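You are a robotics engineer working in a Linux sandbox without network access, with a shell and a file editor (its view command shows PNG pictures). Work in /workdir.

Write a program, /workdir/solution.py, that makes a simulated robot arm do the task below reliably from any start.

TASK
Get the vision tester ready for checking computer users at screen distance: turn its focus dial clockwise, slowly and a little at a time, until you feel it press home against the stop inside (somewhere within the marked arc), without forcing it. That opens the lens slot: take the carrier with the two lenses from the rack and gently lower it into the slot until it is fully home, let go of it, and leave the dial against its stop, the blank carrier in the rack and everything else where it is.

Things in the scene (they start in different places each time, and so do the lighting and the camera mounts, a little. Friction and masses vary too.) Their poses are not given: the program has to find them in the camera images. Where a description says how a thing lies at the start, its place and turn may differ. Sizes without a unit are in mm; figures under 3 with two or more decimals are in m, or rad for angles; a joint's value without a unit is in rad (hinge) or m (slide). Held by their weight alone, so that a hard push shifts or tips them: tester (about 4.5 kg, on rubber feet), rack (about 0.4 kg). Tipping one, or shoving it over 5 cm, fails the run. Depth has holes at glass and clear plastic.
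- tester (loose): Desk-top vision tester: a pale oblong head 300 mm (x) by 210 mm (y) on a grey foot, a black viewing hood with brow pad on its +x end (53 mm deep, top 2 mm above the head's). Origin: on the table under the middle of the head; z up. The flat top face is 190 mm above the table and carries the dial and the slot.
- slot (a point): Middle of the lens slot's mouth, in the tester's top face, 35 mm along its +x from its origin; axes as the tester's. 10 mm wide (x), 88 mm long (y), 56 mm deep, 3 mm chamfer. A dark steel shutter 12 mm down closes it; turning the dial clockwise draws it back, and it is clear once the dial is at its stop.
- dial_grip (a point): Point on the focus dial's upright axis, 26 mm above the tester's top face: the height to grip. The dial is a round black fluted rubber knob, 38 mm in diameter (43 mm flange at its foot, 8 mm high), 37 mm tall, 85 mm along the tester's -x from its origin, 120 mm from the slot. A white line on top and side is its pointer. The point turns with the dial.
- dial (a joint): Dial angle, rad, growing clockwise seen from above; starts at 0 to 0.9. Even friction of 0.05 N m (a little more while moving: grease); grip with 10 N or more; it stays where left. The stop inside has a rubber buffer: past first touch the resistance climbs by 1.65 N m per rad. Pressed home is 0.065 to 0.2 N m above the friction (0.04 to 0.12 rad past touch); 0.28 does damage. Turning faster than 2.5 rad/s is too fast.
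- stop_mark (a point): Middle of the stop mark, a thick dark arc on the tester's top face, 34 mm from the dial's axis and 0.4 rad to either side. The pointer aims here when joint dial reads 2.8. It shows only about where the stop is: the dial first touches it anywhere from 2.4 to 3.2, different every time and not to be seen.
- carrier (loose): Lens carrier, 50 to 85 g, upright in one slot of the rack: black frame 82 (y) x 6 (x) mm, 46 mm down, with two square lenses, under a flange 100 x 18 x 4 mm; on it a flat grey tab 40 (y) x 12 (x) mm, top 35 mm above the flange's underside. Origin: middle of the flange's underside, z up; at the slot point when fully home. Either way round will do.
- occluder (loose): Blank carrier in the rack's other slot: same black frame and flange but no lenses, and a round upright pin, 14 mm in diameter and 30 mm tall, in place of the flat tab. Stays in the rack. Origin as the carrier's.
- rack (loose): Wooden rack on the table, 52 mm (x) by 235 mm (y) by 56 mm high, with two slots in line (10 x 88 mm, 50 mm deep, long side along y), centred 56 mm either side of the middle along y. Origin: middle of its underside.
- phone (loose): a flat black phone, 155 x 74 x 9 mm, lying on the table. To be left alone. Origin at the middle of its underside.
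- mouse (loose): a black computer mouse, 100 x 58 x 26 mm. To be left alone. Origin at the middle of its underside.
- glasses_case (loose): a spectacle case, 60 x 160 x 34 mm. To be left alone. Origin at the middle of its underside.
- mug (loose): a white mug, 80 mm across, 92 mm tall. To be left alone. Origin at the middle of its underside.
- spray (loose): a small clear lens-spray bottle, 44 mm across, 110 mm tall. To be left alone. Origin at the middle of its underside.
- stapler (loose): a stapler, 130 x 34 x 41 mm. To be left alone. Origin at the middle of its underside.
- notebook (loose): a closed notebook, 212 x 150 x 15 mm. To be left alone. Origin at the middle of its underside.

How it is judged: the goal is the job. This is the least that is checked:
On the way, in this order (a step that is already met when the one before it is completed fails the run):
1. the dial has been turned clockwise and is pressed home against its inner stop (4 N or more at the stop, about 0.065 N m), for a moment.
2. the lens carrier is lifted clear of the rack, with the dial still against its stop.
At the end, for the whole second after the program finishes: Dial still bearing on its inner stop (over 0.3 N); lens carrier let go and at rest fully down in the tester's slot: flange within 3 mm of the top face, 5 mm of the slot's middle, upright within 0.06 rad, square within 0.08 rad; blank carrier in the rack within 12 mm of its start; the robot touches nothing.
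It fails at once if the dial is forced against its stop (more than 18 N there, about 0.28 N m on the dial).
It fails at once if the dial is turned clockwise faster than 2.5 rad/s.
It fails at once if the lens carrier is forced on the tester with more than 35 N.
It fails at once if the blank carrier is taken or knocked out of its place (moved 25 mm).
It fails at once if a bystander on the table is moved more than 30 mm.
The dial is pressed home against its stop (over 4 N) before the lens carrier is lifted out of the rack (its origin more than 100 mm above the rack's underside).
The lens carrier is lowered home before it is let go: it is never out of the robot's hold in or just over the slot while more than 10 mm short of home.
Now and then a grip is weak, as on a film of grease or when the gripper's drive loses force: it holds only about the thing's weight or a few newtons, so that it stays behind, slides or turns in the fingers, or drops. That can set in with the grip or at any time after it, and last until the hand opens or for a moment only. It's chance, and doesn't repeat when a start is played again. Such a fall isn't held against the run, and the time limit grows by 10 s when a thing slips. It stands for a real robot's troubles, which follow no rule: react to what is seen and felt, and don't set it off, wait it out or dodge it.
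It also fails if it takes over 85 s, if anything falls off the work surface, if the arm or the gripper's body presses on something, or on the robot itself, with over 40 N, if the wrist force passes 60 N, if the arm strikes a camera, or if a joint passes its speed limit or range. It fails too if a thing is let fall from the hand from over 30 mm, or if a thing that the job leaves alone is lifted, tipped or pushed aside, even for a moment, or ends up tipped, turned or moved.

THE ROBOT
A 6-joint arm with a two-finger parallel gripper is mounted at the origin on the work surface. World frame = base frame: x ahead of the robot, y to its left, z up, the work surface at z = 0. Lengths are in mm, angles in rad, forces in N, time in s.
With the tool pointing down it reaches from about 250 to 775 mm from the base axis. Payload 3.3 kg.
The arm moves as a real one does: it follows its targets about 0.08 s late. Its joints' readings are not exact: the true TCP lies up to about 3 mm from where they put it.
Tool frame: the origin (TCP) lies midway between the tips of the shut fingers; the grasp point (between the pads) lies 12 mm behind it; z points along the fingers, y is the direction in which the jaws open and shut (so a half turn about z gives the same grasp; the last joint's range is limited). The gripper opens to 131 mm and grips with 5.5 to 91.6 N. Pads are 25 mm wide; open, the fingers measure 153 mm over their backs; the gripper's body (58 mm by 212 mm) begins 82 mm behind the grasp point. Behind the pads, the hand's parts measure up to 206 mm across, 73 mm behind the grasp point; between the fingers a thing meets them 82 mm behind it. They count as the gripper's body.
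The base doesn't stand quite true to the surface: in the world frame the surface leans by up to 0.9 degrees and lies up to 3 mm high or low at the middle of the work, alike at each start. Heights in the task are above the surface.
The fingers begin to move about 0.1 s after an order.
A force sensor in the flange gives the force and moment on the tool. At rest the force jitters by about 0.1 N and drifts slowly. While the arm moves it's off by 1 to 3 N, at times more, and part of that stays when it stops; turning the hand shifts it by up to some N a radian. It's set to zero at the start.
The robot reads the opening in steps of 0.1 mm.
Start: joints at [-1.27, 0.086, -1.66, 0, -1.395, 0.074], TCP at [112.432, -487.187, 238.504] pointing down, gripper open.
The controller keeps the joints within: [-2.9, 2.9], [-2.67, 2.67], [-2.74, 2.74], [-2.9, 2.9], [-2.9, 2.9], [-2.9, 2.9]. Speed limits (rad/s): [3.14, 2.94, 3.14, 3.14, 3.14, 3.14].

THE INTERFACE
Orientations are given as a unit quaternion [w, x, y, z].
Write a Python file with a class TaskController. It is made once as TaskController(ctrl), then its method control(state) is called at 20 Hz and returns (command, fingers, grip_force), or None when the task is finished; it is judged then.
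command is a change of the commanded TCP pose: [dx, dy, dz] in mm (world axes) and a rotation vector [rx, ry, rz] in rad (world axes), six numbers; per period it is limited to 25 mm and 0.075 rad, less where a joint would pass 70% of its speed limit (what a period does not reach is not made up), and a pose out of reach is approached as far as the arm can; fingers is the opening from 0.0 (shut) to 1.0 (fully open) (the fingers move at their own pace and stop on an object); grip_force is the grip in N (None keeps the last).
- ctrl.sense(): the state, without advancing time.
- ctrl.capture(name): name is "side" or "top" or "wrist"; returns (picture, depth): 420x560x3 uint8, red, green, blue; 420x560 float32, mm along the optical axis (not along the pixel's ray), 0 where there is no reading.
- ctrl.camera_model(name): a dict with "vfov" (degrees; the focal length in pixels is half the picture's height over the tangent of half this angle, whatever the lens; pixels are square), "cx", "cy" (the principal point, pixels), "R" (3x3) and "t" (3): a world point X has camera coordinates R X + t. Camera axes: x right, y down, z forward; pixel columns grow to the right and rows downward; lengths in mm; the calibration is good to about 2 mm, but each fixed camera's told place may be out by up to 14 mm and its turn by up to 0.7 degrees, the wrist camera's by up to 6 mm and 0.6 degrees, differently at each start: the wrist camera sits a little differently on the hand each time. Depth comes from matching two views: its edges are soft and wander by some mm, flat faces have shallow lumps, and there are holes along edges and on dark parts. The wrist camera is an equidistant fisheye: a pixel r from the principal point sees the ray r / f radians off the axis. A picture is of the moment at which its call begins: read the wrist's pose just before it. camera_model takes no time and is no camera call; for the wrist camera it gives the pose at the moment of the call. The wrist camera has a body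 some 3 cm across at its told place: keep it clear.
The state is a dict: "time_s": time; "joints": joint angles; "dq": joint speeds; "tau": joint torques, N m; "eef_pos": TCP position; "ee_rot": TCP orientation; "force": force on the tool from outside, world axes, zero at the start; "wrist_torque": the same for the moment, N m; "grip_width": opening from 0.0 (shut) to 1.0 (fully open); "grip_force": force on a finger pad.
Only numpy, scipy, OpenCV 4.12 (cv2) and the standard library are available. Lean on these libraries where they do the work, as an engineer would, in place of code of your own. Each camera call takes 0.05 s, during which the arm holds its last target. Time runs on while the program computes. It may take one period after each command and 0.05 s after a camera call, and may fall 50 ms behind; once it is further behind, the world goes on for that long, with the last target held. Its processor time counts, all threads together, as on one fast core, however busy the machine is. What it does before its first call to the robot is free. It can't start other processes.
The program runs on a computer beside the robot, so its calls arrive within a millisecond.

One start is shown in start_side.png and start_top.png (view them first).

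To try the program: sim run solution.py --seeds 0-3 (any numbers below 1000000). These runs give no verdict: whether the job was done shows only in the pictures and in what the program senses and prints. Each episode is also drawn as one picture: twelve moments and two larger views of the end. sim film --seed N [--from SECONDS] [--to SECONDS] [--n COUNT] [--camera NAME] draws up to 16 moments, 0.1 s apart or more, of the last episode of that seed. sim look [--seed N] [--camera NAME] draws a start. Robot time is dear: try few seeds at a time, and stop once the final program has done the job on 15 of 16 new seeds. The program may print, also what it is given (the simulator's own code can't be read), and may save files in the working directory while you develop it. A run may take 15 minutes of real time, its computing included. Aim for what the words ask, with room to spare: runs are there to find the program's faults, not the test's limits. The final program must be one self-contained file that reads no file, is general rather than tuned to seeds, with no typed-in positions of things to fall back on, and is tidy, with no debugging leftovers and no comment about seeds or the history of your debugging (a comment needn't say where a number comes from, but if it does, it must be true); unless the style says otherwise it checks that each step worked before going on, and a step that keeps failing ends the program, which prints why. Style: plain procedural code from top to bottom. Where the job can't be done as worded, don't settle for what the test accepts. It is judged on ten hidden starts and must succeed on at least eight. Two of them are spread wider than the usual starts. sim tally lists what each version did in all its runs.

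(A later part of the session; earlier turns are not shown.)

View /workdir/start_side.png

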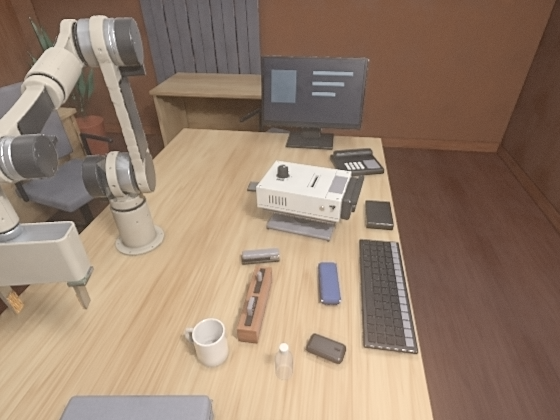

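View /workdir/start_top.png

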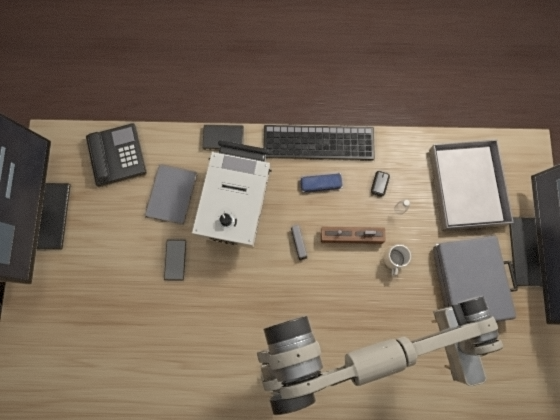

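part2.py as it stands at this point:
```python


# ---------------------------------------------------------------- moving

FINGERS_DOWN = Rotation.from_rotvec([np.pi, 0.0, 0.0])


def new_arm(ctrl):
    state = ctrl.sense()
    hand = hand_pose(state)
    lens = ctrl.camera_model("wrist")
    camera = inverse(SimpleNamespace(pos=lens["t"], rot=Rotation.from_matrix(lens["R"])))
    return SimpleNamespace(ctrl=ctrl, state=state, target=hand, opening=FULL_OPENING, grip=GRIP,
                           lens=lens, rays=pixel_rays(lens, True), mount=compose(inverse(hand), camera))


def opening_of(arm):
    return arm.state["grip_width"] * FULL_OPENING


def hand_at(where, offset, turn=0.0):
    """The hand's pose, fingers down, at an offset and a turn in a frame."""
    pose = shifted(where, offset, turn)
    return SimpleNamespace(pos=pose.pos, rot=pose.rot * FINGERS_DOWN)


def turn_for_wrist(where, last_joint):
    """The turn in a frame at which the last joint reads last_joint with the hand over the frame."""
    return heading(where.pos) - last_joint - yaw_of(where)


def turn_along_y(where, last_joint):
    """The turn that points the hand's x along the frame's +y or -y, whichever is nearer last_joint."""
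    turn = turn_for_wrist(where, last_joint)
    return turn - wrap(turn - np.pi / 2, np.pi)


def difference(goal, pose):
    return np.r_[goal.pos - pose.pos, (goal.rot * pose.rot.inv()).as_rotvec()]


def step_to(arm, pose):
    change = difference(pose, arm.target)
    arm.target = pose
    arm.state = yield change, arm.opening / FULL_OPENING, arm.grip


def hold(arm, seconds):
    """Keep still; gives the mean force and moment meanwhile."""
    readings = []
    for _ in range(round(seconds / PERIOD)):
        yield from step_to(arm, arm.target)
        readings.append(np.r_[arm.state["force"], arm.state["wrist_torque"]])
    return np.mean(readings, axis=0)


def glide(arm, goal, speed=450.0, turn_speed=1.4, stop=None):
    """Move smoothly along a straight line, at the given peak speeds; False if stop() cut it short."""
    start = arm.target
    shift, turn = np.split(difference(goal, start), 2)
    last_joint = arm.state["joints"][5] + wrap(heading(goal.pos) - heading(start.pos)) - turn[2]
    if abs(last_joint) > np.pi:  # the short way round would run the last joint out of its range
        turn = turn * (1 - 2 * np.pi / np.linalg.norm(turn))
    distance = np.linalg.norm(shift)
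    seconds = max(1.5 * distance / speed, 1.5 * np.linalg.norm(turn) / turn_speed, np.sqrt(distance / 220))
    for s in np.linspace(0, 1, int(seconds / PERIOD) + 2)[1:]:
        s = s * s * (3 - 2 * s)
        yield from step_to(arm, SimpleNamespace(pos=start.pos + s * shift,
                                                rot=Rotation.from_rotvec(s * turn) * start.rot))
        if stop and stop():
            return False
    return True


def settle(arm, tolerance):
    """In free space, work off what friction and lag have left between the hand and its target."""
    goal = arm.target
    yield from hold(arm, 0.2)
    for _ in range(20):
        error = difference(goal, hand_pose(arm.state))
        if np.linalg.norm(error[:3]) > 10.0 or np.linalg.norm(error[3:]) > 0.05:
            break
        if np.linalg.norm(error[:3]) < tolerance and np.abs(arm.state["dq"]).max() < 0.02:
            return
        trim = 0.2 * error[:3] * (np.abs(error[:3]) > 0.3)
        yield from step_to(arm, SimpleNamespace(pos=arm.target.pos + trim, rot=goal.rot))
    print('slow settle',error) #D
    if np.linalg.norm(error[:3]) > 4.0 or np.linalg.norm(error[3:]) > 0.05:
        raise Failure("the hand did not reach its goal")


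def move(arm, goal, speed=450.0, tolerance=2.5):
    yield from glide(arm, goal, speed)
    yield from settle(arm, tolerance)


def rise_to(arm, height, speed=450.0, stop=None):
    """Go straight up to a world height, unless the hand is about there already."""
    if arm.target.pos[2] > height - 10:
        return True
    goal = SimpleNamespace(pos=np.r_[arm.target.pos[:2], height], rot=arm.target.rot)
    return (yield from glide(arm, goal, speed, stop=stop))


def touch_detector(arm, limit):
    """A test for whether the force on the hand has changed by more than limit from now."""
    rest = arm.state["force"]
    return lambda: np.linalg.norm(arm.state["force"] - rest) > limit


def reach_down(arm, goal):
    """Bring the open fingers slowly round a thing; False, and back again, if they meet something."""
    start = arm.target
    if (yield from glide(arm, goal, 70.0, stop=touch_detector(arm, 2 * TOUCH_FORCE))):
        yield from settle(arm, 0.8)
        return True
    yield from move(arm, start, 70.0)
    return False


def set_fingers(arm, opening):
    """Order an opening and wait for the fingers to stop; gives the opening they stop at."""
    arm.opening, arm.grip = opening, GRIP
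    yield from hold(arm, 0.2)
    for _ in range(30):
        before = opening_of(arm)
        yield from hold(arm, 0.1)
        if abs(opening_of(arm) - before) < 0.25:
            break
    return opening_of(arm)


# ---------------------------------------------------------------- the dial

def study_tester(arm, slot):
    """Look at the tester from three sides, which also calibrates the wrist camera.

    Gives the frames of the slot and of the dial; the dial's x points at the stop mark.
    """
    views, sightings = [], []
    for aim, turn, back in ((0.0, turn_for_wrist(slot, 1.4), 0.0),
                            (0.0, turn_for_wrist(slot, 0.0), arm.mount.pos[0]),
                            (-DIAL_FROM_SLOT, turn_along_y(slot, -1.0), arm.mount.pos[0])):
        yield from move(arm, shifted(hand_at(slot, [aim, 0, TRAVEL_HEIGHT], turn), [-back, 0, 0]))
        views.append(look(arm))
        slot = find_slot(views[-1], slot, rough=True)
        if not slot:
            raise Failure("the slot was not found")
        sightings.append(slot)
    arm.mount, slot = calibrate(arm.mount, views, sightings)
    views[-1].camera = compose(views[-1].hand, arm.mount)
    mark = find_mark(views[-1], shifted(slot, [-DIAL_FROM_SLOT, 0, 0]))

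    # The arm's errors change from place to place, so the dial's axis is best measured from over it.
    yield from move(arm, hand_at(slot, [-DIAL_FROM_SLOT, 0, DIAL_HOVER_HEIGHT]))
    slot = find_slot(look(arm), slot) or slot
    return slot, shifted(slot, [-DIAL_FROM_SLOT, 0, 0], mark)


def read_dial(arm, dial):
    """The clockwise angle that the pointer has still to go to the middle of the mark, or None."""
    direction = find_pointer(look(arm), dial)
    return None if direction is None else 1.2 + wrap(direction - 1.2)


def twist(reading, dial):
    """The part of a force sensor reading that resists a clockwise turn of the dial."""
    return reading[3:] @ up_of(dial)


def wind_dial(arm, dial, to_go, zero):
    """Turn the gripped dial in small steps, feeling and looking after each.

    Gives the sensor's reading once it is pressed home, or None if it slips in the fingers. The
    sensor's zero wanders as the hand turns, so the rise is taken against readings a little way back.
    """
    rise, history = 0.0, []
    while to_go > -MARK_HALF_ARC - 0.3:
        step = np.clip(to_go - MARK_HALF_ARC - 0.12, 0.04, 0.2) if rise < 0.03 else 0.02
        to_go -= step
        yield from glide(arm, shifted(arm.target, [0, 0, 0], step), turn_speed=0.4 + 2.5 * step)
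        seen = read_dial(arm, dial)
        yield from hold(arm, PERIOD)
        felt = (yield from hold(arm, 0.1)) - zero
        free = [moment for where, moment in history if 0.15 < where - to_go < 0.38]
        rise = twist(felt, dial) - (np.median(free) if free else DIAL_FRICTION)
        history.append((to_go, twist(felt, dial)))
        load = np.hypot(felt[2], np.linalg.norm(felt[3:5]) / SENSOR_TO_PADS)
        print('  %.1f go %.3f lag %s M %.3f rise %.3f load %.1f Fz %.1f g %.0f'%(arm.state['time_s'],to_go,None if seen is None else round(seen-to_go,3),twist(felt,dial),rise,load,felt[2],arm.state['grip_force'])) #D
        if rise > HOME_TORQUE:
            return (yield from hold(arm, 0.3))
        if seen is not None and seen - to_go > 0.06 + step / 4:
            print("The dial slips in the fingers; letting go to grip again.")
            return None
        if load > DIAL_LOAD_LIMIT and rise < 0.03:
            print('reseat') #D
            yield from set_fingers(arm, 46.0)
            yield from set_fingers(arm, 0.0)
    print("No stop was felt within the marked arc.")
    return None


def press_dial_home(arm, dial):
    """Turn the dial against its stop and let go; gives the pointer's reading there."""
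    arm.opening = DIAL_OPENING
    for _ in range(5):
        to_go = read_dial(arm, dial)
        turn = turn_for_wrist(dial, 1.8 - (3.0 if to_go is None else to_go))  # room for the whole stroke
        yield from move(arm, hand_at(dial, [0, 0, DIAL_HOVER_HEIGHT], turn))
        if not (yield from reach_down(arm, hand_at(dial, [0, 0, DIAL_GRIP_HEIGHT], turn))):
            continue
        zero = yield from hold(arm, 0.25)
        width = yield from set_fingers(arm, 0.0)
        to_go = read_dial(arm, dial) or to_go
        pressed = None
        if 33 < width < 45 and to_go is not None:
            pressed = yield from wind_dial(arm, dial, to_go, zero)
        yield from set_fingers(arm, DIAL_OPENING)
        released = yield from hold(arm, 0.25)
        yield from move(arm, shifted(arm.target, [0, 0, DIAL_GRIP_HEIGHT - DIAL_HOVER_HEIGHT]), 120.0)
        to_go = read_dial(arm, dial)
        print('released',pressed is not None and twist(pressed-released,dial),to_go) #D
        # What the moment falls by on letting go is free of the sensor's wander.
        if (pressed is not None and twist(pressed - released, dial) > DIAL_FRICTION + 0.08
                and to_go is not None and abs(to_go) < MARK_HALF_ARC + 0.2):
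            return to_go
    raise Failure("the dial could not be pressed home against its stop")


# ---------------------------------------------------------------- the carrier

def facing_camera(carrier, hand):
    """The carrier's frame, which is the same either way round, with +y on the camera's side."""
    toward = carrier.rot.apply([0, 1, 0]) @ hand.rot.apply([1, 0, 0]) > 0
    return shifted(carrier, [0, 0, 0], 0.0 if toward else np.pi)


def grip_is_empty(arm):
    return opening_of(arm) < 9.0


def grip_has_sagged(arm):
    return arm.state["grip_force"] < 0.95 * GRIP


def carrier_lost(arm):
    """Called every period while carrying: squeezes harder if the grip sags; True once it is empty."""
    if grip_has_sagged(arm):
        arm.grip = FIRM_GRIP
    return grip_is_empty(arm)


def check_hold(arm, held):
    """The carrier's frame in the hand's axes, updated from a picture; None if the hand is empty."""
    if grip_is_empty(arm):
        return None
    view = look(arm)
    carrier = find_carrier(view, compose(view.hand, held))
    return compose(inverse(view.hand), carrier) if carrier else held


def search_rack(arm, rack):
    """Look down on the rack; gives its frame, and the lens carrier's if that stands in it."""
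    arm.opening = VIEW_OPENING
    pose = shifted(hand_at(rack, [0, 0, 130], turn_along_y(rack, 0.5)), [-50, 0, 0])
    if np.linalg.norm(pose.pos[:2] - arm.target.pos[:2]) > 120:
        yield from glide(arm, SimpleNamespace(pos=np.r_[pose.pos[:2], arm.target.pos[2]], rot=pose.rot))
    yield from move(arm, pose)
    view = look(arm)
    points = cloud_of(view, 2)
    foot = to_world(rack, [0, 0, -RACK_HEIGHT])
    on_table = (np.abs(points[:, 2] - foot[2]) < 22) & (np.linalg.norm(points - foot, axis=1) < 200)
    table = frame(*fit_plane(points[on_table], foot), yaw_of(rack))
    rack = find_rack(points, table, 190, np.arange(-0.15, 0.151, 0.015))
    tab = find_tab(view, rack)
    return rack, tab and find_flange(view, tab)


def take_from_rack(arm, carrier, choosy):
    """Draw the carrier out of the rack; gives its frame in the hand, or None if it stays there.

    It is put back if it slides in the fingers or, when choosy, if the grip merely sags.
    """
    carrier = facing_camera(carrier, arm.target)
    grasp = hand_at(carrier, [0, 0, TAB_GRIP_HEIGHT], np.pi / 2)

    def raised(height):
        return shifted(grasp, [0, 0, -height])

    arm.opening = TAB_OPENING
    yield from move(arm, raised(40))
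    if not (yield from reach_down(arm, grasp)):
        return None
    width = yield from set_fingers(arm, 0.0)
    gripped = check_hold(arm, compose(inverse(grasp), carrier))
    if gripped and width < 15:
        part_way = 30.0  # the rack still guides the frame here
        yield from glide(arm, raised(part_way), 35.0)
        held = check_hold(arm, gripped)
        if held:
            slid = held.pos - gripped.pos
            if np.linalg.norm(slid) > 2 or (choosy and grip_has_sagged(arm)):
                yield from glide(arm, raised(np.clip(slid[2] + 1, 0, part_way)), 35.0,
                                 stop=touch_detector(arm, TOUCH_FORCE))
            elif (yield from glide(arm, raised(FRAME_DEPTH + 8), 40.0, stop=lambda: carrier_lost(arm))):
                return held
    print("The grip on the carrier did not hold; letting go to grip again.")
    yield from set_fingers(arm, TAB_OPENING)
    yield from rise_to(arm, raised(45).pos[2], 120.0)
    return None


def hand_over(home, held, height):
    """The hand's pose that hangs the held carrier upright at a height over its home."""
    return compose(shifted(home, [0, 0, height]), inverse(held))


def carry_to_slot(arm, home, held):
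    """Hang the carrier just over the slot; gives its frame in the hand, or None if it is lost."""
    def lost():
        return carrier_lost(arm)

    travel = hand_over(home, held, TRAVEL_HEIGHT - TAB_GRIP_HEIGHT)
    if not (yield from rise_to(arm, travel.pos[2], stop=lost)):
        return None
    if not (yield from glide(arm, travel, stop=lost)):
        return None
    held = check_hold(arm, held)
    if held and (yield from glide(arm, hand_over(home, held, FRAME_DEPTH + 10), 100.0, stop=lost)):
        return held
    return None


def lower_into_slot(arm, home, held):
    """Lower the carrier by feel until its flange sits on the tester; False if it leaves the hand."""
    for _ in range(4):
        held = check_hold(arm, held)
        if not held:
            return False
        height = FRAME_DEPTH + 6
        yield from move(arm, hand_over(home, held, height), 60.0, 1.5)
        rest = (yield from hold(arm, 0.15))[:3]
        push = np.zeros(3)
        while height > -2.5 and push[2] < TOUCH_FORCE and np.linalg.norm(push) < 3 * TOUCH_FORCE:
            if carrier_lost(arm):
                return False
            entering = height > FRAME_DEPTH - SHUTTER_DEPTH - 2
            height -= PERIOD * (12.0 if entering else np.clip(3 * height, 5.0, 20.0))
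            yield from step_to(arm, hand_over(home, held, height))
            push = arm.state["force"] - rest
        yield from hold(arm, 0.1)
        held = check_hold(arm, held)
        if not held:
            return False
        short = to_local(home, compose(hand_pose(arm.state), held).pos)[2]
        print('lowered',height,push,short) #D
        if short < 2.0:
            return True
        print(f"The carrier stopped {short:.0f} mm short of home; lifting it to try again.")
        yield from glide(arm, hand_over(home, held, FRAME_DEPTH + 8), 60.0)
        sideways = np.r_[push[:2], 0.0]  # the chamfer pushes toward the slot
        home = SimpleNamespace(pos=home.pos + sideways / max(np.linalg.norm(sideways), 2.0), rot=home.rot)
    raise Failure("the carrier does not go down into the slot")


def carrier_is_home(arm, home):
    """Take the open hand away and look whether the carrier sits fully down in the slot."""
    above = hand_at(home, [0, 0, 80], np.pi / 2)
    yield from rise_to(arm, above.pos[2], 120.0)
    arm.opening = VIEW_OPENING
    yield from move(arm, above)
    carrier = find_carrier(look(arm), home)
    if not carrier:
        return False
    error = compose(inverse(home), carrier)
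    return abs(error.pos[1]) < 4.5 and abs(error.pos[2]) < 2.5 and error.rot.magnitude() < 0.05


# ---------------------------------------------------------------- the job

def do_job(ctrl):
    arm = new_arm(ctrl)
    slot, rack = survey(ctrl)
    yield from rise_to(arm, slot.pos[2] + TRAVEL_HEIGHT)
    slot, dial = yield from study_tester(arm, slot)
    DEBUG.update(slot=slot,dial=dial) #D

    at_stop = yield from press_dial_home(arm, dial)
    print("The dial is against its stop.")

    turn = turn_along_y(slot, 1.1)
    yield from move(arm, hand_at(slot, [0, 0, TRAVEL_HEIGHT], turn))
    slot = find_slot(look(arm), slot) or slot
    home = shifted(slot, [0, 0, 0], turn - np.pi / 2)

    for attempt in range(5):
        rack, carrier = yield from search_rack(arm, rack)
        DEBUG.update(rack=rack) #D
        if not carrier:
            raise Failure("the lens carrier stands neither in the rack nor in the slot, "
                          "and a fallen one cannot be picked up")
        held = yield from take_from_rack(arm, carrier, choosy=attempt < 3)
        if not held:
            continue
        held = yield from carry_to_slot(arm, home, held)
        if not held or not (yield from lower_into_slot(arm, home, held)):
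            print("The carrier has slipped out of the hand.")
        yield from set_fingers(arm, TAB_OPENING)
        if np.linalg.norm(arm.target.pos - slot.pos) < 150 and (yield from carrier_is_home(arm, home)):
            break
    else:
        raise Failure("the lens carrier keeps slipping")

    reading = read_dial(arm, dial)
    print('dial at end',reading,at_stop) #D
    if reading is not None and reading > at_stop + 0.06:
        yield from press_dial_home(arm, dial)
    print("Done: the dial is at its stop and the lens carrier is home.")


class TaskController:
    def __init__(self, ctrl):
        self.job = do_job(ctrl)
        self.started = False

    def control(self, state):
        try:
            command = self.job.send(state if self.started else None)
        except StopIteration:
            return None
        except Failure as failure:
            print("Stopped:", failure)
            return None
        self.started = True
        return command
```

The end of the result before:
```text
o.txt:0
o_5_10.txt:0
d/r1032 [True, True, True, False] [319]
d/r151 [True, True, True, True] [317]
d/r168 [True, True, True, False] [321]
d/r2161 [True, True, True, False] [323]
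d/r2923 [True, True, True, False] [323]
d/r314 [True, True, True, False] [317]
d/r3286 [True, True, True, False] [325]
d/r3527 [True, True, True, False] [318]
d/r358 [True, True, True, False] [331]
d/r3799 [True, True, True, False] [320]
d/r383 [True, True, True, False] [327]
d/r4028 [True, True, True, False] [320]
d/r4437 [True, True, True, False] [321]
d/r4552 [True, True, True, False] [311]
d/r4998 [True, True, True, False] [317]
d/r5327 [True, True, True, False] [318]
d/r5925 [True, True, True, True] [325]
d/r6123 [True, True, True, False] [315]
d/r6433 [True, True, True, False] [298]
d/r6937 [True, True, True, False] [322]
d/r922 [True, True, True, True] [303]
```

```bash
cd /workdir; python3 - <<'E'
s=open('part2.py').read()
s=s.replace("((0.0, turn_for_wrist(slot, 1.4), 0.0),","((0.0, turn_for_wrist(slot, 1.4), 25.0),")
s=s.replace('''        print('released',pressed is not None and twist(pressed-released,dial),to_go) #D
        # What the moment falls by on letting go is free of the sensor's wander.
        if (pressed is not None and twist(pressed - released, dial) > DIAL_FRICTION + 0.08
                and to_go is not None and abs(to_go) < MARK_HALF_ARC + 0.2):
            return to_go
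''','''        if pressed is None or to_go is None:
            continue
        # What the moment falls by on letting go is free of the sensor's wander.
        pressure = twist(pressed - released, dial) - DIAL_FRICTION
        print(f"Dial pressed with {pressure:.3f} N m over its friction, {-to_go:+.2f} rad past mid-arc.")
        if pressure > 0.08 and abs(to_go) < MARK_HALF_ARC + 0.2:
            return to_go
''')
s=s.replace('''    print("The dial is against its stop.")\n''','')
s=s.replace('''    return abs(error.pos[1]) < 4.5''','''    print(f"Carrier seen {error.pos[2]:+.1f} mm high, {error.pos[1]:+.1f} mm along the slot, "
          f"tipped {error.rot.magnitude():.3f} rad.")
    return abs(error.pos[1]) < 4.5''')
open('part2.py','w').write(s)
E
cat > surv.py <<'E'

class TaskController:
    def __init__(s,c): s.c=c
    def control(s,st):
        slot,rack=survey(s.c); print('S',np.round(slot.pos),round(yaw_of(slot),2),np.round(rack.pos),round(yaw_of(rack),2))
E
cat part1.py surv.py > dev.py; sim run dev.py --seeds 100-129 | grep -E '^    (rack|S|Trace|.*Fail)' | paste - - | awk '{$1=$1};1' | sed 's/rack \[[^]]*\] [^ ]*//'; cat part1.py part2.py | grep -v '#D$' > solution.py; cat solution.py
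```

```text
 0.9127641320228577 S [571. 93. 182.] -0.22 [ 558. -347. 51.] -0.17
 0.9254217743873596 S [585. 127. 188.] 0.04 [ 472. -249. 57.] -0.17
 0.8262901306152344 S [579. 49. 200.] 0.03 [ 540. -290. 65.] 0.13
 0.8883144855499268 S [645. 206. 187.] 0.17 [ 420. -121. 52.] -0.07
 0.8994734883308411 S [505. 204. 186.] -0.19 [ 497. -189. 53.] 0.23
 0.9172344207763672 S [673. 290. 177.] 0.01 [ 661. -255. 39.] -0.07
 0.9166399240493774 S [549. 195. 179.] -0.03 [ 447. -214. 44.] -0.27
 0.9313324689865112 S [540. 97. 185.] 0.12 [ 446. -173. 57.] 0.13
 0.910877525806427 S [624. 245. 188.] -0.21 [ 548. -201. 58.] -0.17
 0.8938531279563904 S [516. 194. 186.] -0.09 [ 361. -257. 59.] 0.23
 0.9013766050338745 S [575. 193. 181.] -0.02 [ 554. -224. 52.] 0.03
 0.8846054673194885 S [621. 156. 185.] 0.06 [ 522. -377. 57.] -0.17
 0.8537580370903015 S [636. 149. 196.] -0.06 [ 609. -253. 60.] -0.17
 0.9027566909790039 S [608. 131. 188.] 0.06 [ 500. -214. 57.] 0.13
 0.9091756343841553 S [547. 44. 189.] 0.1 [ 393. -297. 59.] -0.17
 0.8531561493873596 S [673. 220. 187.] 0.16 [ 426. -379. 58.] -0.07
 0.9218366146087646 S [605. 63. 181.] -0.07 [ 606. -334. 48.] -0.27
 0.8893586993217468 S [591. 77. 190.] -0.08 [ 442. -214. 58.] 0.03
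 0.8847097754478455 S [592. 186. 189.] -0.15 [ 492. -150. 57.] 0.23
 0.8802805542945862 S [621. 191. 186.] -0.16 [ 593. -309. 51.] 0.23
 0.7851426601409912 S [597. 20. 180.] 0.1 [ 531. -397. 52.] 0.13
 0.8854727149009705 S [581. 2. 184.] -0.11 [ 571. -276. 55.] 0.13
 0.8616604804992676 S [612. 123. 183.] -0.16 [ 445. -283. 52.] 0.23
 0.8887490034103394 S [642. 93. 189.] -0.14 [ 541. -256. 54.] 0.23
 0.8592047691345215 S [670. 255. 196.] 0.12 [ 581. -188. 64.] -0.07
 0.9205667972564697 S [528. 243. 195.] -0.16 [ 641. -256. 61.] -0.17
 0.9186250567436218 S [620. 112. 197.] 0.26 [ 600. -275. 67.] -0.17
 0.9230501651763916 S [560. 147. 206.] 0.19 [ 459. -268. 72.] -0.27
 0.8784169554710388 S [528. 226. 192.] -0.03 [ 602. -215. 58.] 0.03
 0.8877623677253723 S [609. 212. 194.] 0.21 [ 462. -223. 64.] -0.07
"""Turn the vision tester's focus dial to its stop, then load the lens carrier.

The job is the generator do_job(): every yield is one control period.
Lengths are in mm, angles in rad, forces in N, moments in N m.
"""
from types import SimpleNamespace

import cv2
import numpy as np
from scipy.ndimage import uniform_filter1d
from scipy.optimize import least_squares
from scipy.spatial.transform import Rotation

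cv2.setNumThreads(1)

PERIOD = 0.05
FULL_OPENING = 131.0
ROWS, COLUMNS = 420, 560

TESTER_HEIGHT = 190.0
SLOT_FROM_MIDDLE = 35.0
DIAL_FROM_SLOT = 120.0
DIAL_HEIGHT = 37.0
MARK_RADIUS = 34.0
MARK_HALF_ARC = 0.4
RACK_HEIGHT = 56.0
RACK_SLOT_OFFSET = 56.0
FLANGE_THICKNESS = 4.0
TAB_HEIGHT = 35.0
FRAME_DEPTH = 46.0
SHUTTER_DEPTH = 12.0

TRAVEL_HEIGHT = 105.0    # of the fingertips over the tester's top: a held carrier clears the dial
DIAL_HOVER_HEIGHT = 52.0
DIAL_GRIP_HEIGHT = 14.0
TAB_GRIP_HEIGHT = 10.0   # of the fingertips over the flange's underside
TAB_OPENING = 34.0
DIAL_OPENING = 62.0
VIEW_OPENING = 70.0
GRIP = 20.0
FIRM_GRIP = 45.0
DIAL_FRICTION = 0.05
HOME_TORQUE = 0.115      # above the friction
TOUCH_FORCE = 4.0
DIAL_LOAD_LIMIT = 11.0   # push or pull on the knob at which the fingers are seated afresh
SENSOR_TO_PADS = 0.2     # m, as the sensor's moments and forces show it


class Failure(Exception):
    """A step that cannot be completed; the text says why."""


# ---------------------------------------------------------------- geometry

def wrap(angle, period=2 * np.pi):
    return (angle + period / 2) % period - period / 2


def heading(vector):
    return np.arctan2(vector[1], vector[0])


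def about_z(angle):
    return Rotation.from_rotvec([0.0, 0.0, angle])


def frame(origin, normal, yaw):
    """A frame at origin with z along normal and x turned by yaw."""
    lean = Rotation.align_vectors([normal], [[0.0, 0.0, 1.0]])[0]
    return SimpleNamespace(pos=np.array(origin, float), rot=lean * about_z(yaw))


def to_world(where, points):
    return np.asarray(points, float) @ where.rot.as_matrix().T + where.pos


def to_local(where, points):
    return (points - where.pos) @ where.rot.as_matrix()


def shifted(where, offset, turn=0.0):
    return SimpleNamespace(pos=to_world(where, offset), rot=where.rot * about_z(turn))


def compose(outer, inner):
    return SimpleNamespace(pos=to_world(outer, inner.pos), rot=outer.rot * inner.rot)


def inverse(where):
    return SimpleNamespace(pos=to_local(where, np.zeros(3)), rot=where.rot.inv())


def hand_pose(state):
    return SimpleNamespace(pos=np.array(state["eef_pos"]),
                           rot=Rotation.from_quat(state["ee_rot"], scalar_first=True))


def yaw_of(where):
    return heading(where.rot.apply([1.0, 0.0, 0.0]))


def up_of(where):
    return where.rot.apply([0.0, 0.0, 1.0])


def fit_plane(points, centre):
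    """The level-ish plane most of the points lie in: its point over centre, and its normal."""
    if len(points) < 200:
        raise Failure("a flat face was not where it was expected")
    design = np.c_[points[:, :2] - centre[:2], np.ones(len(points))]
    error = points[:, 2] - np.median(points[:, 2])
    for band in (15, 8, 4, 3):
        near = np.abs(error) < band
        plane = np.linalg.lstsq(design[near], points[near, 2], rcond=None)[0]
        error = points[:, 2] - design @ plane
    normal = np.array([-plane[0], -plane[1], 1.0])
    return np.array([centre[0], centre[1], plane[2]]), normal / np.linalg.norm(normal)


# ---------------------------------------------------------------- cameras

def focal_length(model):
    return ROWS / 2 / np.tan(np.radians(model["vfov"]) / 2)


def pixel_rays(model, fisheye):
    """Each pixel's ray in camera axes, scaled to unit depth."""
    row, column = np.mgrid[:ROWS, :COLUMNS]
    xy = np.dstack([column - model["cx"], row - model["cy"]]) / focal_length(model)
    if fisheye:
        angle = np.linalg.norm(xy, axis=2, keepdims=True) + 1e-9
        xy = xy * np.tan(angle) / angle
    return np.dstack([xy, np.ones((ROWS, COLUMNS))])


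def look(arm):
    """A wrist picture with the poses of the hand and of the camera at that moment."""
    hand = hand_pose(arm.ctrl.sense())
    picture, depth = arm.ctrl.capture("wrist")
    return SimpleNamespace(picture=picture, depth=depth, hand=hand, camera=compose(hand, arm.mount),
                           lens=arm.lens, rays=arm.rays)


def cloud_of(view, stride=1):
    depth = view.depth[::stride, ::stride]
    seen = depth > 0
    return to_world(view.camera, view.rays[::stride, ::stride][seen] * depth[seen, None])


def colours_at(view, points):
    """The picture's colours at a 2-D array of world points."""
    local = to_local(view.camera, points)
    off_axis = np.hypot(local[..., 0], local[..., 1]) + 1e-9
    scale = focal_length(view.lens) * np.arctan2(off_axis, local[..., 2]) / off_axis
    pixels = local[..., :2] * scale[..., None] + [view.lens["cx"], view.lens["cy"]]
    return cv2.remap(view.picture.astype(np.float32), pixels.astype(np.float32), None,
                     cv2.INTER_LINEAR, borderMode=cv2.BORDER_REPLICATE)


def grid(half_x, half_y, cell):
    """x (down the rows) and y (along the columns) of a grid centred on zero."""
    nx, ny = int(half_x / cell), int(half_y / cell)
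    return np.mgrid[-nx:nx + 1, -ny:ny + 1] * cell


def plan_view(view, where, half_x, half_y, cell):
    """The picture redrawn to scale on the xy plane of a frame."""
    x, y = grid(half_x, half_y, cell)
    return colours_at(view, to_world(where, np.dstack([x, y, np.zeros_like(x)])))


def box(x, y, half_x, half_y, blur):
    """1 inside a centred rectangle, 0 outside, with soft edges."""
    return (np.clip((half_x - np.abs(x)) / blur + 0.5, 0, 1)
            * np.clip((half_y - np.abs(y)) / blur + 0.5, 0, 1))


def match_shape(image, cell, shape, half_size, turns):
    """Where shape(x, y) best matches a plan image: offset from its middle, turn, correlation."""
    x, y = grid(*half_size, cell)
    image = image.astype(np.float32)
    found = []
    for turn in turns:
        c, s = np.cos(turn), np.sin(turn)
        template = shape(c * x + s * y, c * y - s * x).astype(np.float32)
        scores = cv2.matchTemplate(image, template, cv2.TM_CCOEFF_NORMED)
        _, score, _, (column, row) = cv2.minMaxLoc(scores)
        offset = (np.array([row, column]) - (np.array(scores.shape) - 1) / 2) * cell
        found.append((np.append(offset, 0.0), turn, score))
    return max(found, key=lambda match: match[2])


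# ---------------------------------------------------------------- finding things

def rack_shape(x, y):
    return box(x, y, 26, 117.5, 4)


def find_rack(points, table, half_size, turns):
    """The rack's top face: a bar of the right size and height on the table."""
    cell = 4.0
    local = to_local(table, points)
    local = local[(local[:, 2] > RACK_HEIGHT - 12) & (local[:, 2] < RACK_HEIGHT + TAB_HEIGHT + 3)]
    edges = (np.arange(-int(half_size / cell), int(half_size / cell) + 2) - 0.5) * cell
    raised = np.histogram2d(local[:, 0], local[:, 1], [edges, edges])[0] > 0
    raised = cv2.morphologyEx(raised.astype(np.uint8), cv2.MORPH_CLOSE, np.ones((2, 2)))
    offset, turn, score = match_shape(raised, cell, rack_shape, (128, 128), turns)
    if score < 0.4:
        raise Failure("the rack was not found")
    return shifted(table, offset + [0, 0, RACK_HEIGHT], turn)


def survey(ctrl):
    """Rough frames of the slot and of the rack's top, from the overhead camera."""
    model = ctrl.camera_model("top")
    picture, depth = ctrl.capture("top")
    cloud = (pixel_rays(model, False) * depth[..., None] - model["t"]) @ model["R"]
    in_reach = (depth > 0) & (np.hypot(cloud[..., 0], cloud[..., 1]) < 900) & (cloud[..., 0] > 100)
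    table = frame(*fit_plane(cloud[in_reach & (np.abs(cloud[..., 2]) < 40)][::7],
                             np.median(cloud[in_reach], axis=0)), 0.0)

    level = in_reach & (np.abs(to_local(table, cloud)[..., 2] - TESTER_HEIGHT) < 20)
    mask = cv2.morphologyEx(level.astype(np.uint8), cv2.MORPH_CLOSE, np.ones((3, 3)))
    mask = cv2.morphologyEx(mask, cv2.MORPH_OPEN, np.ones((5, 5)))
    count, labels, stats, _ = cv2.connectedComponentsWithStats(mask)
    if count < 2:
        raise Failure("the tester was not found")
    face = level & (labels == 1 + np.argmax(stats[1:, cv2.CC_STAT_AREA]))
    grey = picture.mean(axis=2)
    pale = face & (grey > 0.7 * np.percentile(grey[face], 70))
    middle, (a, b), angle = cv2.minAreaRect(cloud[pale][:, :2].astype(np.float32))
    tester = frame([*middle, np.median(cloud[pale][:, 2])], up_of(table),
                   np.radians(angle) + (np.pi / 2 if b > a else 0))
    if to_local(tester, cloud[face & ~pale])[:, 0].mean() < 0:  # the dark hood is at +x
        tester = shifted(tester, [0, 0, 0], np.pi)

    rack = find_rack(cloud[in_reach], table, 800, np.arange(-np.pi / 2, np.pi / 2, 0.1))
    return shifted(tester, [SLOT_FROM_MIDDLE, 0, 0]), rack


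def slot_opening(x, y):
    return box(x, y, 5, 44, 2)


def guide_lines(x, y):
    """The two thin lines printed beside the slot, as measured in the pictures."""
    return box(np.abs(x) - 13, y, 0.8, 53.5, 1.5)


def find_slot(view, guess, rough=False):
    """The slot's frame, or None: the top face from depth, the rest from the lines beside the slot.

    A rough guess is first corrected by the dark shutter in the slot's opening.
    """
    points = cloud_of(view, 3)
    local = to_local(guess, points) + [SLOT_FROM_MIDDLE, 0, 0]
    on_face = np.all(np.abs(local) < [130, 90, 25], axis=1)
    slot = frame(*fit_plane(points[on_face], guess.pos), yaw_of(guess))
    if rough:
        darkness = -plan_view(view, slot, 70, 105, 1.0).mean(axis=2)
        offset, turn, _ = match_shape(darkness, 1.0, slot_opening, (20, 55), np.arange(-0.15, 0.151, 0.03))
        slot = shifted(slot, offset, turn)
    for cell, margin, turns in ((0.6, 8, np.arange(-0.045, 0.046, 0.009)),
                                (0.3, 1.5, np.arange(-0.008, 0.0081, 0.002))):
        grey = plan_view(view, slot, 20 + margin, 60 + margin, cell).mean(axis=2)
        size = 2 * int(2 / cell) + 1
        thin_dark = cv2.morphologyEx(grey, cv2.MORPH_BLACKHAT, np.ones((size, size)))
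        offset, turn, score = match_shape(thin_dark, cell, guide_lines, (20, 60), turns)
        slot = shifted(slot, offset, turn)
    # With an end of the lines hidden, the match could slide along them.
    local = to_local(slot, points)
    in_sight = all(np.linalg.norm(local - [x, y, 0], axis=1).min() < 4 for x in (-13, 13) for y in (-58, 58))
    return slot if in_sight and score > 0.55 else None


def calibrate(mount, views, sightings):
    """The camera's true place on the hand and the slot's frame that make all sightings agree."""
    def nudged(where, change):
        return SimpleNamespace(pos=where.pos + change[:3],
                               rot=Rotation.from_rotvec(change[3:]) * where.rot)

    def misfit(change):
        camera, slot = nudged(mount, change[:6]), nudged(sightings[0], change[6:])
        errors = [change[:3] / 4.0, change[3:6] / 0.007]
        for view, seen in zip(views, sightings):
            seen = compose(compose(view.hand, camera), compose(inverse(view.camera), seen))
            errors += [(seen.pos - slot.pos) / 0.3, (seen.rot * slot.rot.inv()).as_rotvec() / 0.002]
        return np.concatenate(errors)

    fit = least_squares(misfit, np.zeros(12), x_scale=np.tile(np.repeat([1, 0.003], 3), 2), max_nfev=5)
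    if np.abs(fit.fun).max() > 8:
        raise Failure("the views of the slot do not agree")
    return nudged(mount, fit.x[:6]), nudged(sightings[0], fit.x[6:])


def find_mark(view, dial):
    """Direction of the middle of the stop mark in the dial's frame."""
    directions = np.linspace(-np.pi, np.pi, 360, endpoint=False)
    angle, radius = np.meshgrid(directions, MARK_RADIUS + np.arange(-1.0, 1.1))
    ring = np.dstack([radius * np.cos(angle), radius * np.sin(angle), np.zeros_like(angle)])
    grey = colours_at(view, to_world(dial, ring)).mean(axis=(0, 2))
    grey = uniform_filter1d(grey, int(MARK_HALF_ARC / np.pi * len(grey)), mode="wrap")
    if grey.min() > 0.8 * np.median(grey):
        raise Failure("the stop mark was not found")
    return directions[grey.argmin()]


def find_pointer(view, dial):
    """Direction of the white line on the dial's top, or None if it cannot be made out."""
    cell, radius = 0.4, 16.0
    x, y = grid(radius, radius, cell)
    grey = plan_view(view, shifted(dial, [0, 0, DIAL_HEIGHT]), radius, radius, cell).mean(axis=2)
    grey = cv2.GaussianBlur(grey, (0, 0), 1)
    bright = cv2.morphologyEx(grey, cv2.MORPH_TOPHAT, np.ones((15, 15))) * (np.hypot(x, y) < radius)
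    _, labels, stats, _ = cv2.connectedComponentsWithStats((bright >= bright.max() / 2).astype(np.uint8))
    line = labels == 1 + np.argmax(stats[1:, cv2.CC_STAT_AREA])
    points = np.c_[x[line], y[line]]
    if len(points) < 80:
        return None
    middle = points.mean(axis=0)
< truncated lines 351-492 >
        error = difference(goal, hand_pose(arm.state))
        if np.linalg.norm(error[:3]) > 10.0 or np.linalg.norm(error[3:]) > 0.05:
            break
        if np.linalg.norm(error[:3]) < tolerance and np.abs(arm.state["dq"]).max() < 0.02:
            return
        trim = 0.2 * error[:3] * (np.abs(error[:3]) > 0.3)
        yield from step_to(arm, SimpleNamespace(pos=arm.target.pos + trim, rot=goal.rot))
    if np.linalg.norm(error[:3]) > 4.0 or np.linalg.norm(error[3:]) > 0.05:
        raise Failure("the hand did not reach its goal")


def move(arm, goal, speed=450.0, tolerance=2.5):
    yield from glide(arm, goal, speed)
    yield from settle(arm, tolerance)


def rise_to(arm, height, speed=450.0, stop=None):
    """Go straight up to a world height, unless the hand is about there already."""
    if arm.target.pos[2] > height - 10:
        return True
    goal = SimpleNamespace(pos=np.r_[arm.target.pos[:2], height], rot=arm.target.rot)
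    return (yield from glide(arm, goal, speed, stop=stop))


def touch_detector(arm, limit):
    """A test for whether the force on the hand has changed by more than limit from now."""
    rest = arm.state["force"]
    return lambda: np.linalg.norm(arm.state["force"] - rest) > limit


def reach_down(arm, goal):
    """Bring the open fingers slowly round a thing; False, and back again, if they meet something."""
    start = arm.target
    if (yield from glide(arm, goal, 70.0, stop=touch_detector(arm, 2 * TOUCH_FORCE))):
        yield from settle(arm, 0.8)
        return True
    yield from move(arm, start, 70.0)
    return False


def set_fingers(arm, opening):
    """Order an opening and wait for the fingers to stop; gives the opening they stop at."""
    arm.opening, arm.grip = opening, GRIP
    yield from hold(arm, 0.2)
    for _ in range(30):
        before = opening_of(arm)
        yield from hold(arm, 0.1)
        if abs(opening_of(arm) - before) < 0.25:
            break
    return opening_of(arm)


# ---------------------------------------------------------------- the dial

def study_tester(arm, slot):
    """Look at the tester from three sides, which also calibrates the wrist camera.

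    Gives the frames of the slot and of the dial; the dial's x points at the stop mark.
    """
    views, sightings = [], []
    for aim, turn, back in ((0.0, turn_for_wrist(slot, 1.4), 25.0),
                            (0.0, turn_for_wrist(slot, 0.0), arm.mount.pos[0]),
                            (-DIAL_FROM_SLOT, turn_along_y(slot, -1.0), arm.mount.pos[0])):
        yield from move(arm, shifted(hand_at(slot, [aim, 0, TRAVEL_HEIGHT], turn), [-back, 0, 0]))
        views.append(look(arm))
        slot = find_slot(views[-1], slot, rough=True)
        if not slot:
            raise Failure("the slot was not found")
        sightings.append(slot)
    arm.mount, slot = calibrate(arm.mount, views, sightings)
    views[-1].camera = compose(views[-1].hand, arm.mount)
    mark = find_mark(views[-1], shifted(slot, [-DIAL_FROM_SLOT, 0, 0]))

    # The arm's errors change from place to place, so the dial's axis is best measured from over it.
    yield from move(arm, hand_at(slot, [-DIAL_FROM_SLOT, 0, DIAL_HOVER_HEIGHT]))
    slot = find_slot(look(arm), slot) or slot
    return slot, shifted(slot, [-DIAL_FROM_SLOT, 0, 0], mark)


def read_dial(arm, dial):
    """The clockwise angle that the pointer has still to go to the middle of the mark, or None."""
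    direction = find_pointer(look(arm), dial)
    return None if direction is None else 1.2 + wrap(direction - 1.2)


def twist(reading, dial):
    """The part of a force sensor reading that resists a clockwise turn of the dial."""
    return reading[3:] @ up_of(dial)


def wind_dial(arm, dial, to_go, zero):
    """Turn the gripped dial in small steps, feeling and looking after each.

    Gives the sensor's reading once it is pressed home, or None if it slips in the fingers. The
    sensor's zero wanders as the hand turns, so the rise is taken against readings a little way back.
    """
    rise, history = 0.0, []
    while to_go > -MARK_HALF_ARC - 0.3:
        step = np.clip(to_go - MARK_HALF_ARC - 0.12, 0.04, 0.2) if rise < 0.03 else 0.02
        to_go -= step
        yield from glide(arm, shifted(arm.target, [0, 0, 0], step), turn_speed=0.4 + 2.5 * step)
        seen = read_dial(arm, dial)
        yield from hold(arm, PERIOD)
        felt = (yield from hold(arm, 0.1)) - zero
        free = [moment for where, moment in history if 0.15 < where - to_go < 0.38]
        rise = twist(felt, dial) - (np.median(free) if free else DIAL_FRICTION)
        history.append((to_go, twist(felt, dial)))
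        load = np.hypot(felt[2], np.linalg.norm(felt[3:5]) / SENSOR_TO_PADS)
        if rise > HOME_TORQUE:
            return (yield from hold(arm, 0.3))
        if seen is not None and seen - to_go > 0.06 + step / 4:
            print("The dial slips in the fingers; letting go to grip again.")
            return None
        if load > DIAL_LOAD_LIMIT and rise < 0.03:
            yield from set_fingers(arm, 46.0)
            yield from set_fingers(arm, 0.0)
    print("No stop was felt within the marked arc.")
    return None


def press_dial_home(arm, dial):
    """Turn the dial against its stop and let go; gives the pointer's reading there."""
    arm.opening = DIAL_OPENING
    for _ in range(5):
        to_go = read_dial(arm, dial)
        turn = turn_for_wrist(dial, 1.8 - (3.0 if to_go is None else to_go))  # room for the whole stroke
        yield from move(arm, hand_at(dial, [0, 0, DIAL_HOVER_HEIGHT], turn))
        if not (yield from reach_down(arm, hand_at(dial, [0, 0, DIAL_GRIP_HEIGHT], turn))):
            continue
        zero = yield from hold(arm, 0.25)
        width = yield from set_fingers(arm, 0.0)
        to_go = read_dial(arm, dial) or to_go
        pressed = None
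        if 33 < width < 45 and to_go is not None:
            pressed = yield from wind_dial(arm, dial, to_go, zero)
        yield from set_fingers(arm, DIAL_OPENING)
        released = yield from hold(arm, 0.25)
        yield from move(arm, shifted(arm.target, [0, 0, DIAL_GRIP_HEIGHT - DIAL_HOVER_HEIGHT]), 120.0)
        to_go = read_dial(arm, dial)
        if pressed is None or to_go is None:
            continue
        # What the moment falls by on letting go is free of the sensor's wander.
        pressure = twist(pressed - released, dial) - DIAL_FRICTION
        print(f"Dial pressed with {pressure:.3f} N m over its friction, {-to_go:+.2f} rad past mid-arc.")
        if pressure > 0.08 and abs(to_go) < MARK_HALF_ARC + 0.2:
            return to_go
    raise Failure("the dial could not be pressed home against its stop")


# ---------------------------------------------------------------- the carrier

def facing_camera(carrier, hand):
    """The carrier's frame, which is the same either way round, with +y on the camera's side."""
    toward = carrier.rot.apply([0, 1, 0]) @ hand.rot.apply([1, 0, 0]) > 0
    return shifted(carrier, [0, 0, 0], 0.0 if toward else np.pi)


def grip_is_empty(arm):
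    return opening_of(arm) < 9.0


def grip_has_sagged(arm):
    return arm.state["grip_force"] < 0.95 * GRIP


def carrier_lost(arm):
    """Called every period while carrying: squeezes harder if the grip sags; True once it is empty."""
    if grip_has_sagged(arm):
        arm.grip = FIRM_GRIP
    return grip_is_empty(arm)


def check_hold(arm, held):
    """The carrier's frame in the hand's axes, updated from a picture; None if the hand is empty."""
    if grip_is_empty(arm):
        return None
    view = look(arm)
    carrier = find_carrier(view, compose(view.hand, held))
    return compose(inverse(view.hand), carrier) if carrier else held


def search_rack(arm, rack):
    """Look down on the rack; gives its frame, and the lens carrier's if that stands in it."""
    arm.opening = VIEW_OPENING
    pose = shifted(hand_at(rack, [0, 0, 130], turn_along_y(rack, 0.5)), [-50, 0, 0])
    if np.linalg.norm(pose.pos[:2] - arm.target.pos[:2]) > 120:
        yield from glide(arm, SimpleNamespace(pos=np.r_[pose.pos[:2], arm.target.pos[2]], rot=pose.rot))
    yield from move(arm, pose)
    view = look(arm)
    points = cloud_of(view, 2)
    foot = to_world(rack, [0, 0, -RACK_HEIGHT])
    on_table = (np.abs(points[:, 2] - foot[2]) < 22) & (np.linalg.norm(points - foot, axis=1) < 200)
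    table = frame(*fit_plane(points[on_table], foot), yaw_of(rack))
    rack = find_rack(points, table, 190, np.arange(-0.15, 0.151, 0.015))
    tab = find_tab(view, rack)
    return rack, tab and find_flange(view, tab)


def take_from_rack(arm, carrier, choosy):
    """Draw the carrier out of the rack; gives its frame in the hand, or None if it stays there.

    It is put back if it slides in the fingers or, when choosy, if the grip merely sags.
    """
    carrier = facing_camera(carrier, arm.target)
    grasp = hand_at(carrier, [0, 0, TAB_GRIP_HEIGHT], np.pi / 2)

    def raised(height):
        return shifted(grasp, [0, 0, -height])

    arm.opening = TAB_OPENING
    yield from move(arm, raised(40))
    if not (yield from reach_down(arm, grasp)):
        return None
    width = yield from set_fingers(arm, 0.0)
    gripped = check_hold(arm, compose(inverse(grasp), carrier))
    if gripped and width < 15:
        part_way = 30.0  # the rack still guides the frame here
        yield from glide(arm, raised(part_way), 35.0)
        held = check_hold(arm, gripped)
        if held:
            slid = held.pos - gripped.pos
            if np.linalg.norm(slid) > 2 or (choosy and grip_has_sagged(arm)):
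                yield from glide(arm, raised(np.clip(slid[2] + 1, 0, part_way)), 35.0,
                                 stop=touch_detector(arm, TOUCH_FORCE))
            elif (yield from glide(arm, raised(FRAME_DEPTH + 8), 40.0, stop=lambda: carrier_lost(arm))):
                return held
    print("The grip on the carrier did not hold; letting go to grip again.")
    yield from set_fingers(arm, TAB_OPENING)
    yield from rise_to(arm, raised(45).pos[2], 120.0)
    return None


def hand_over(home, held, height):
    """The hand's pose that hangs the held carrier upright at a height over its home."""
    return compose(shifted(home, [0, 0, height]), inverse(held))


def carry_to_slot(arm, home, held):
    """Hang the carrier just over the slot; gives its frame in the hand, or None if it is lost."""
    def lost():
        return carrier_lost(arm)

    travel = hand_over(home, held, TRAVEL_HEIGHT - TAB_GRIP_HEIGHT)
    if not (yield from rise_to(arm, travel.pos[2], stop=lost)):
        return None
    if not (yield from glide(arm, travel, stop=lost)):
        return None
    held = check_hold(arm, held)
    if held and (yield from glide(arm, hand_over(home, held, FRAME_DEPTH + 10), 100.0, stop=lost)):
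        return held
    return None


def lower_into_slot(arm, home, held):
    """Lower the carrier by feel until its flange sits on the tester; False if it leaves the hand."""
    for _ in range(4):
        held = check_hold(arm, held)
        if not held:
            return False
        height = FRAME_DEPTH + 6
        yield from move(arm, hand_over(home, held, height), 60.0, 1.5)
        rest = (yield from hold(arm, 0.15))[:3]
        push = np.zeros(3)
        while height > -2.5 and push[2] < TOUCH_FORCE and np.linalg.norm(push) < 3 * TOUCH_FORCE:
            if carrier_lost(arm):
                return False
            entering = height > FRAME_DEPTH - SHUTTER_DEPTH - 2
            height -= PERIOD * (12.0 if entering else np.clip(3 * height, 5.0, 20.0))
            yield from step_to(arm, hand_over(home, held, height))
            push = arm.state["force"] - rest
        yield from hold(arm, 0.1)
        held = check_hold(arm, held)
        if not held:
            return False
        short = to_local(home, compose(hand_pose(arm.state), held).pos)[2]
        if short < 2.0:
            return True
        print(f"The carrier stopped {short:.0f} mm short of home; lifting it to try again.")
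        yield from glide(arm, hand_over(home, held, FRAME_DEPTH + 8), 60.0)
        sideways = np.r_[push[:2], 0.0]  # the chamfer pushes toward the slot
        home = SimpleNamespace(pos=home.pos + sideways / max(np.linalg.norm(sideways), 2.0), rot=home.rot)
    raise Failure("the carrier does not go down into the slot")


def carrier_is_home(arm, home):
    """Take the open hand away and look whether the carrier sits fully down in the slot."""
    above = hand_at(home, [0, 0, 80], np.pi / 2)
    yield from rise_to(arm, above.pos[2], 120.0)
    arm.opening = VIEW_OPENING
    yield from move(arm, above)
    carrier = find_carrier(look(arm), home)
    if not carrier:
        return False
    error = compose(inverse(home), carrier)
    print(f"Carrier seen {error.pos[2]:+.1f} mm high, {error.pos[1]:+.1f} mm along the slot, "
          f"tipped {error.rot.magnitude():.3f} rad.")
    return abs(error.pos[1]) < 4.5 and abs(error.pos[2]) < 2.5 and error.rot.magnitude() < 0.05


# ---------------------------------------------------------------- the job

def do_job(ctrl):
    arm = new_arm(ctrl)
    slot, rack = survey(ctrl)
    yield from rise_to(arm, slot.pos[2] + TRAVEL_HEIGHT)
    slot, dial = yield from study_tester(arm, slot)

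    at_stop = yield from press_dial_home(arm, dial)

    turn = turn_along_y(slot, 1.1)
    yield from move(arm, hand_at(slot, [0, 0, TRAVEL_HEIGHT], turn))
    slot = find_slot(look(arm), slot) or slot
    home = shifted(slot, [0, 0, 0], turn - np.pi / 2)

    for attempt in range(5):
        rack, carrier = yield from search_rack(arm, rack)
        if not carrier:
            raise Failure("the lens carrier stands neither in the rack nor in the slot, "
                          "and a fallen one cannot be picked up")
        held = yield from take_from_rack(arm, carrier, choosy=attempt < 3)
        if not held:
            continue
        held = yield from carry_to_slot(arm, home, held)
        if not held or not (yield from lower_into_slot(arm, home, held)):
            print("The carrier has slipped out of the hand.")
        yield from set_fingers(arm, TAB_OPENING)
        if np.linalg.norm(arm.target.pos - slot.pos) < 150 and (yield from carrier_is_home(arm, home)):
            break
    else:
        raise Failure("the lens carrier keeps slipping")

    reading = read_dial(arm, dial)
    if reading is not None and reading > at_stop + 0.06:
        yield from press_dial_home(arm, dial)
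    print("Done: the dial is at its stop and the lens carrier is home.")


class TaskController:
    def __init__(self, ctrl):
        self.job = do_job(ctrl)
        self.started = False

    def control(self, state):
        try:
            command = self.job.send(state if self.started else None)
        except StopIteration:
            return None
        except Failure as failure:
            print("Stopped:", failure)
            return None
        self.started = True
        return command
```

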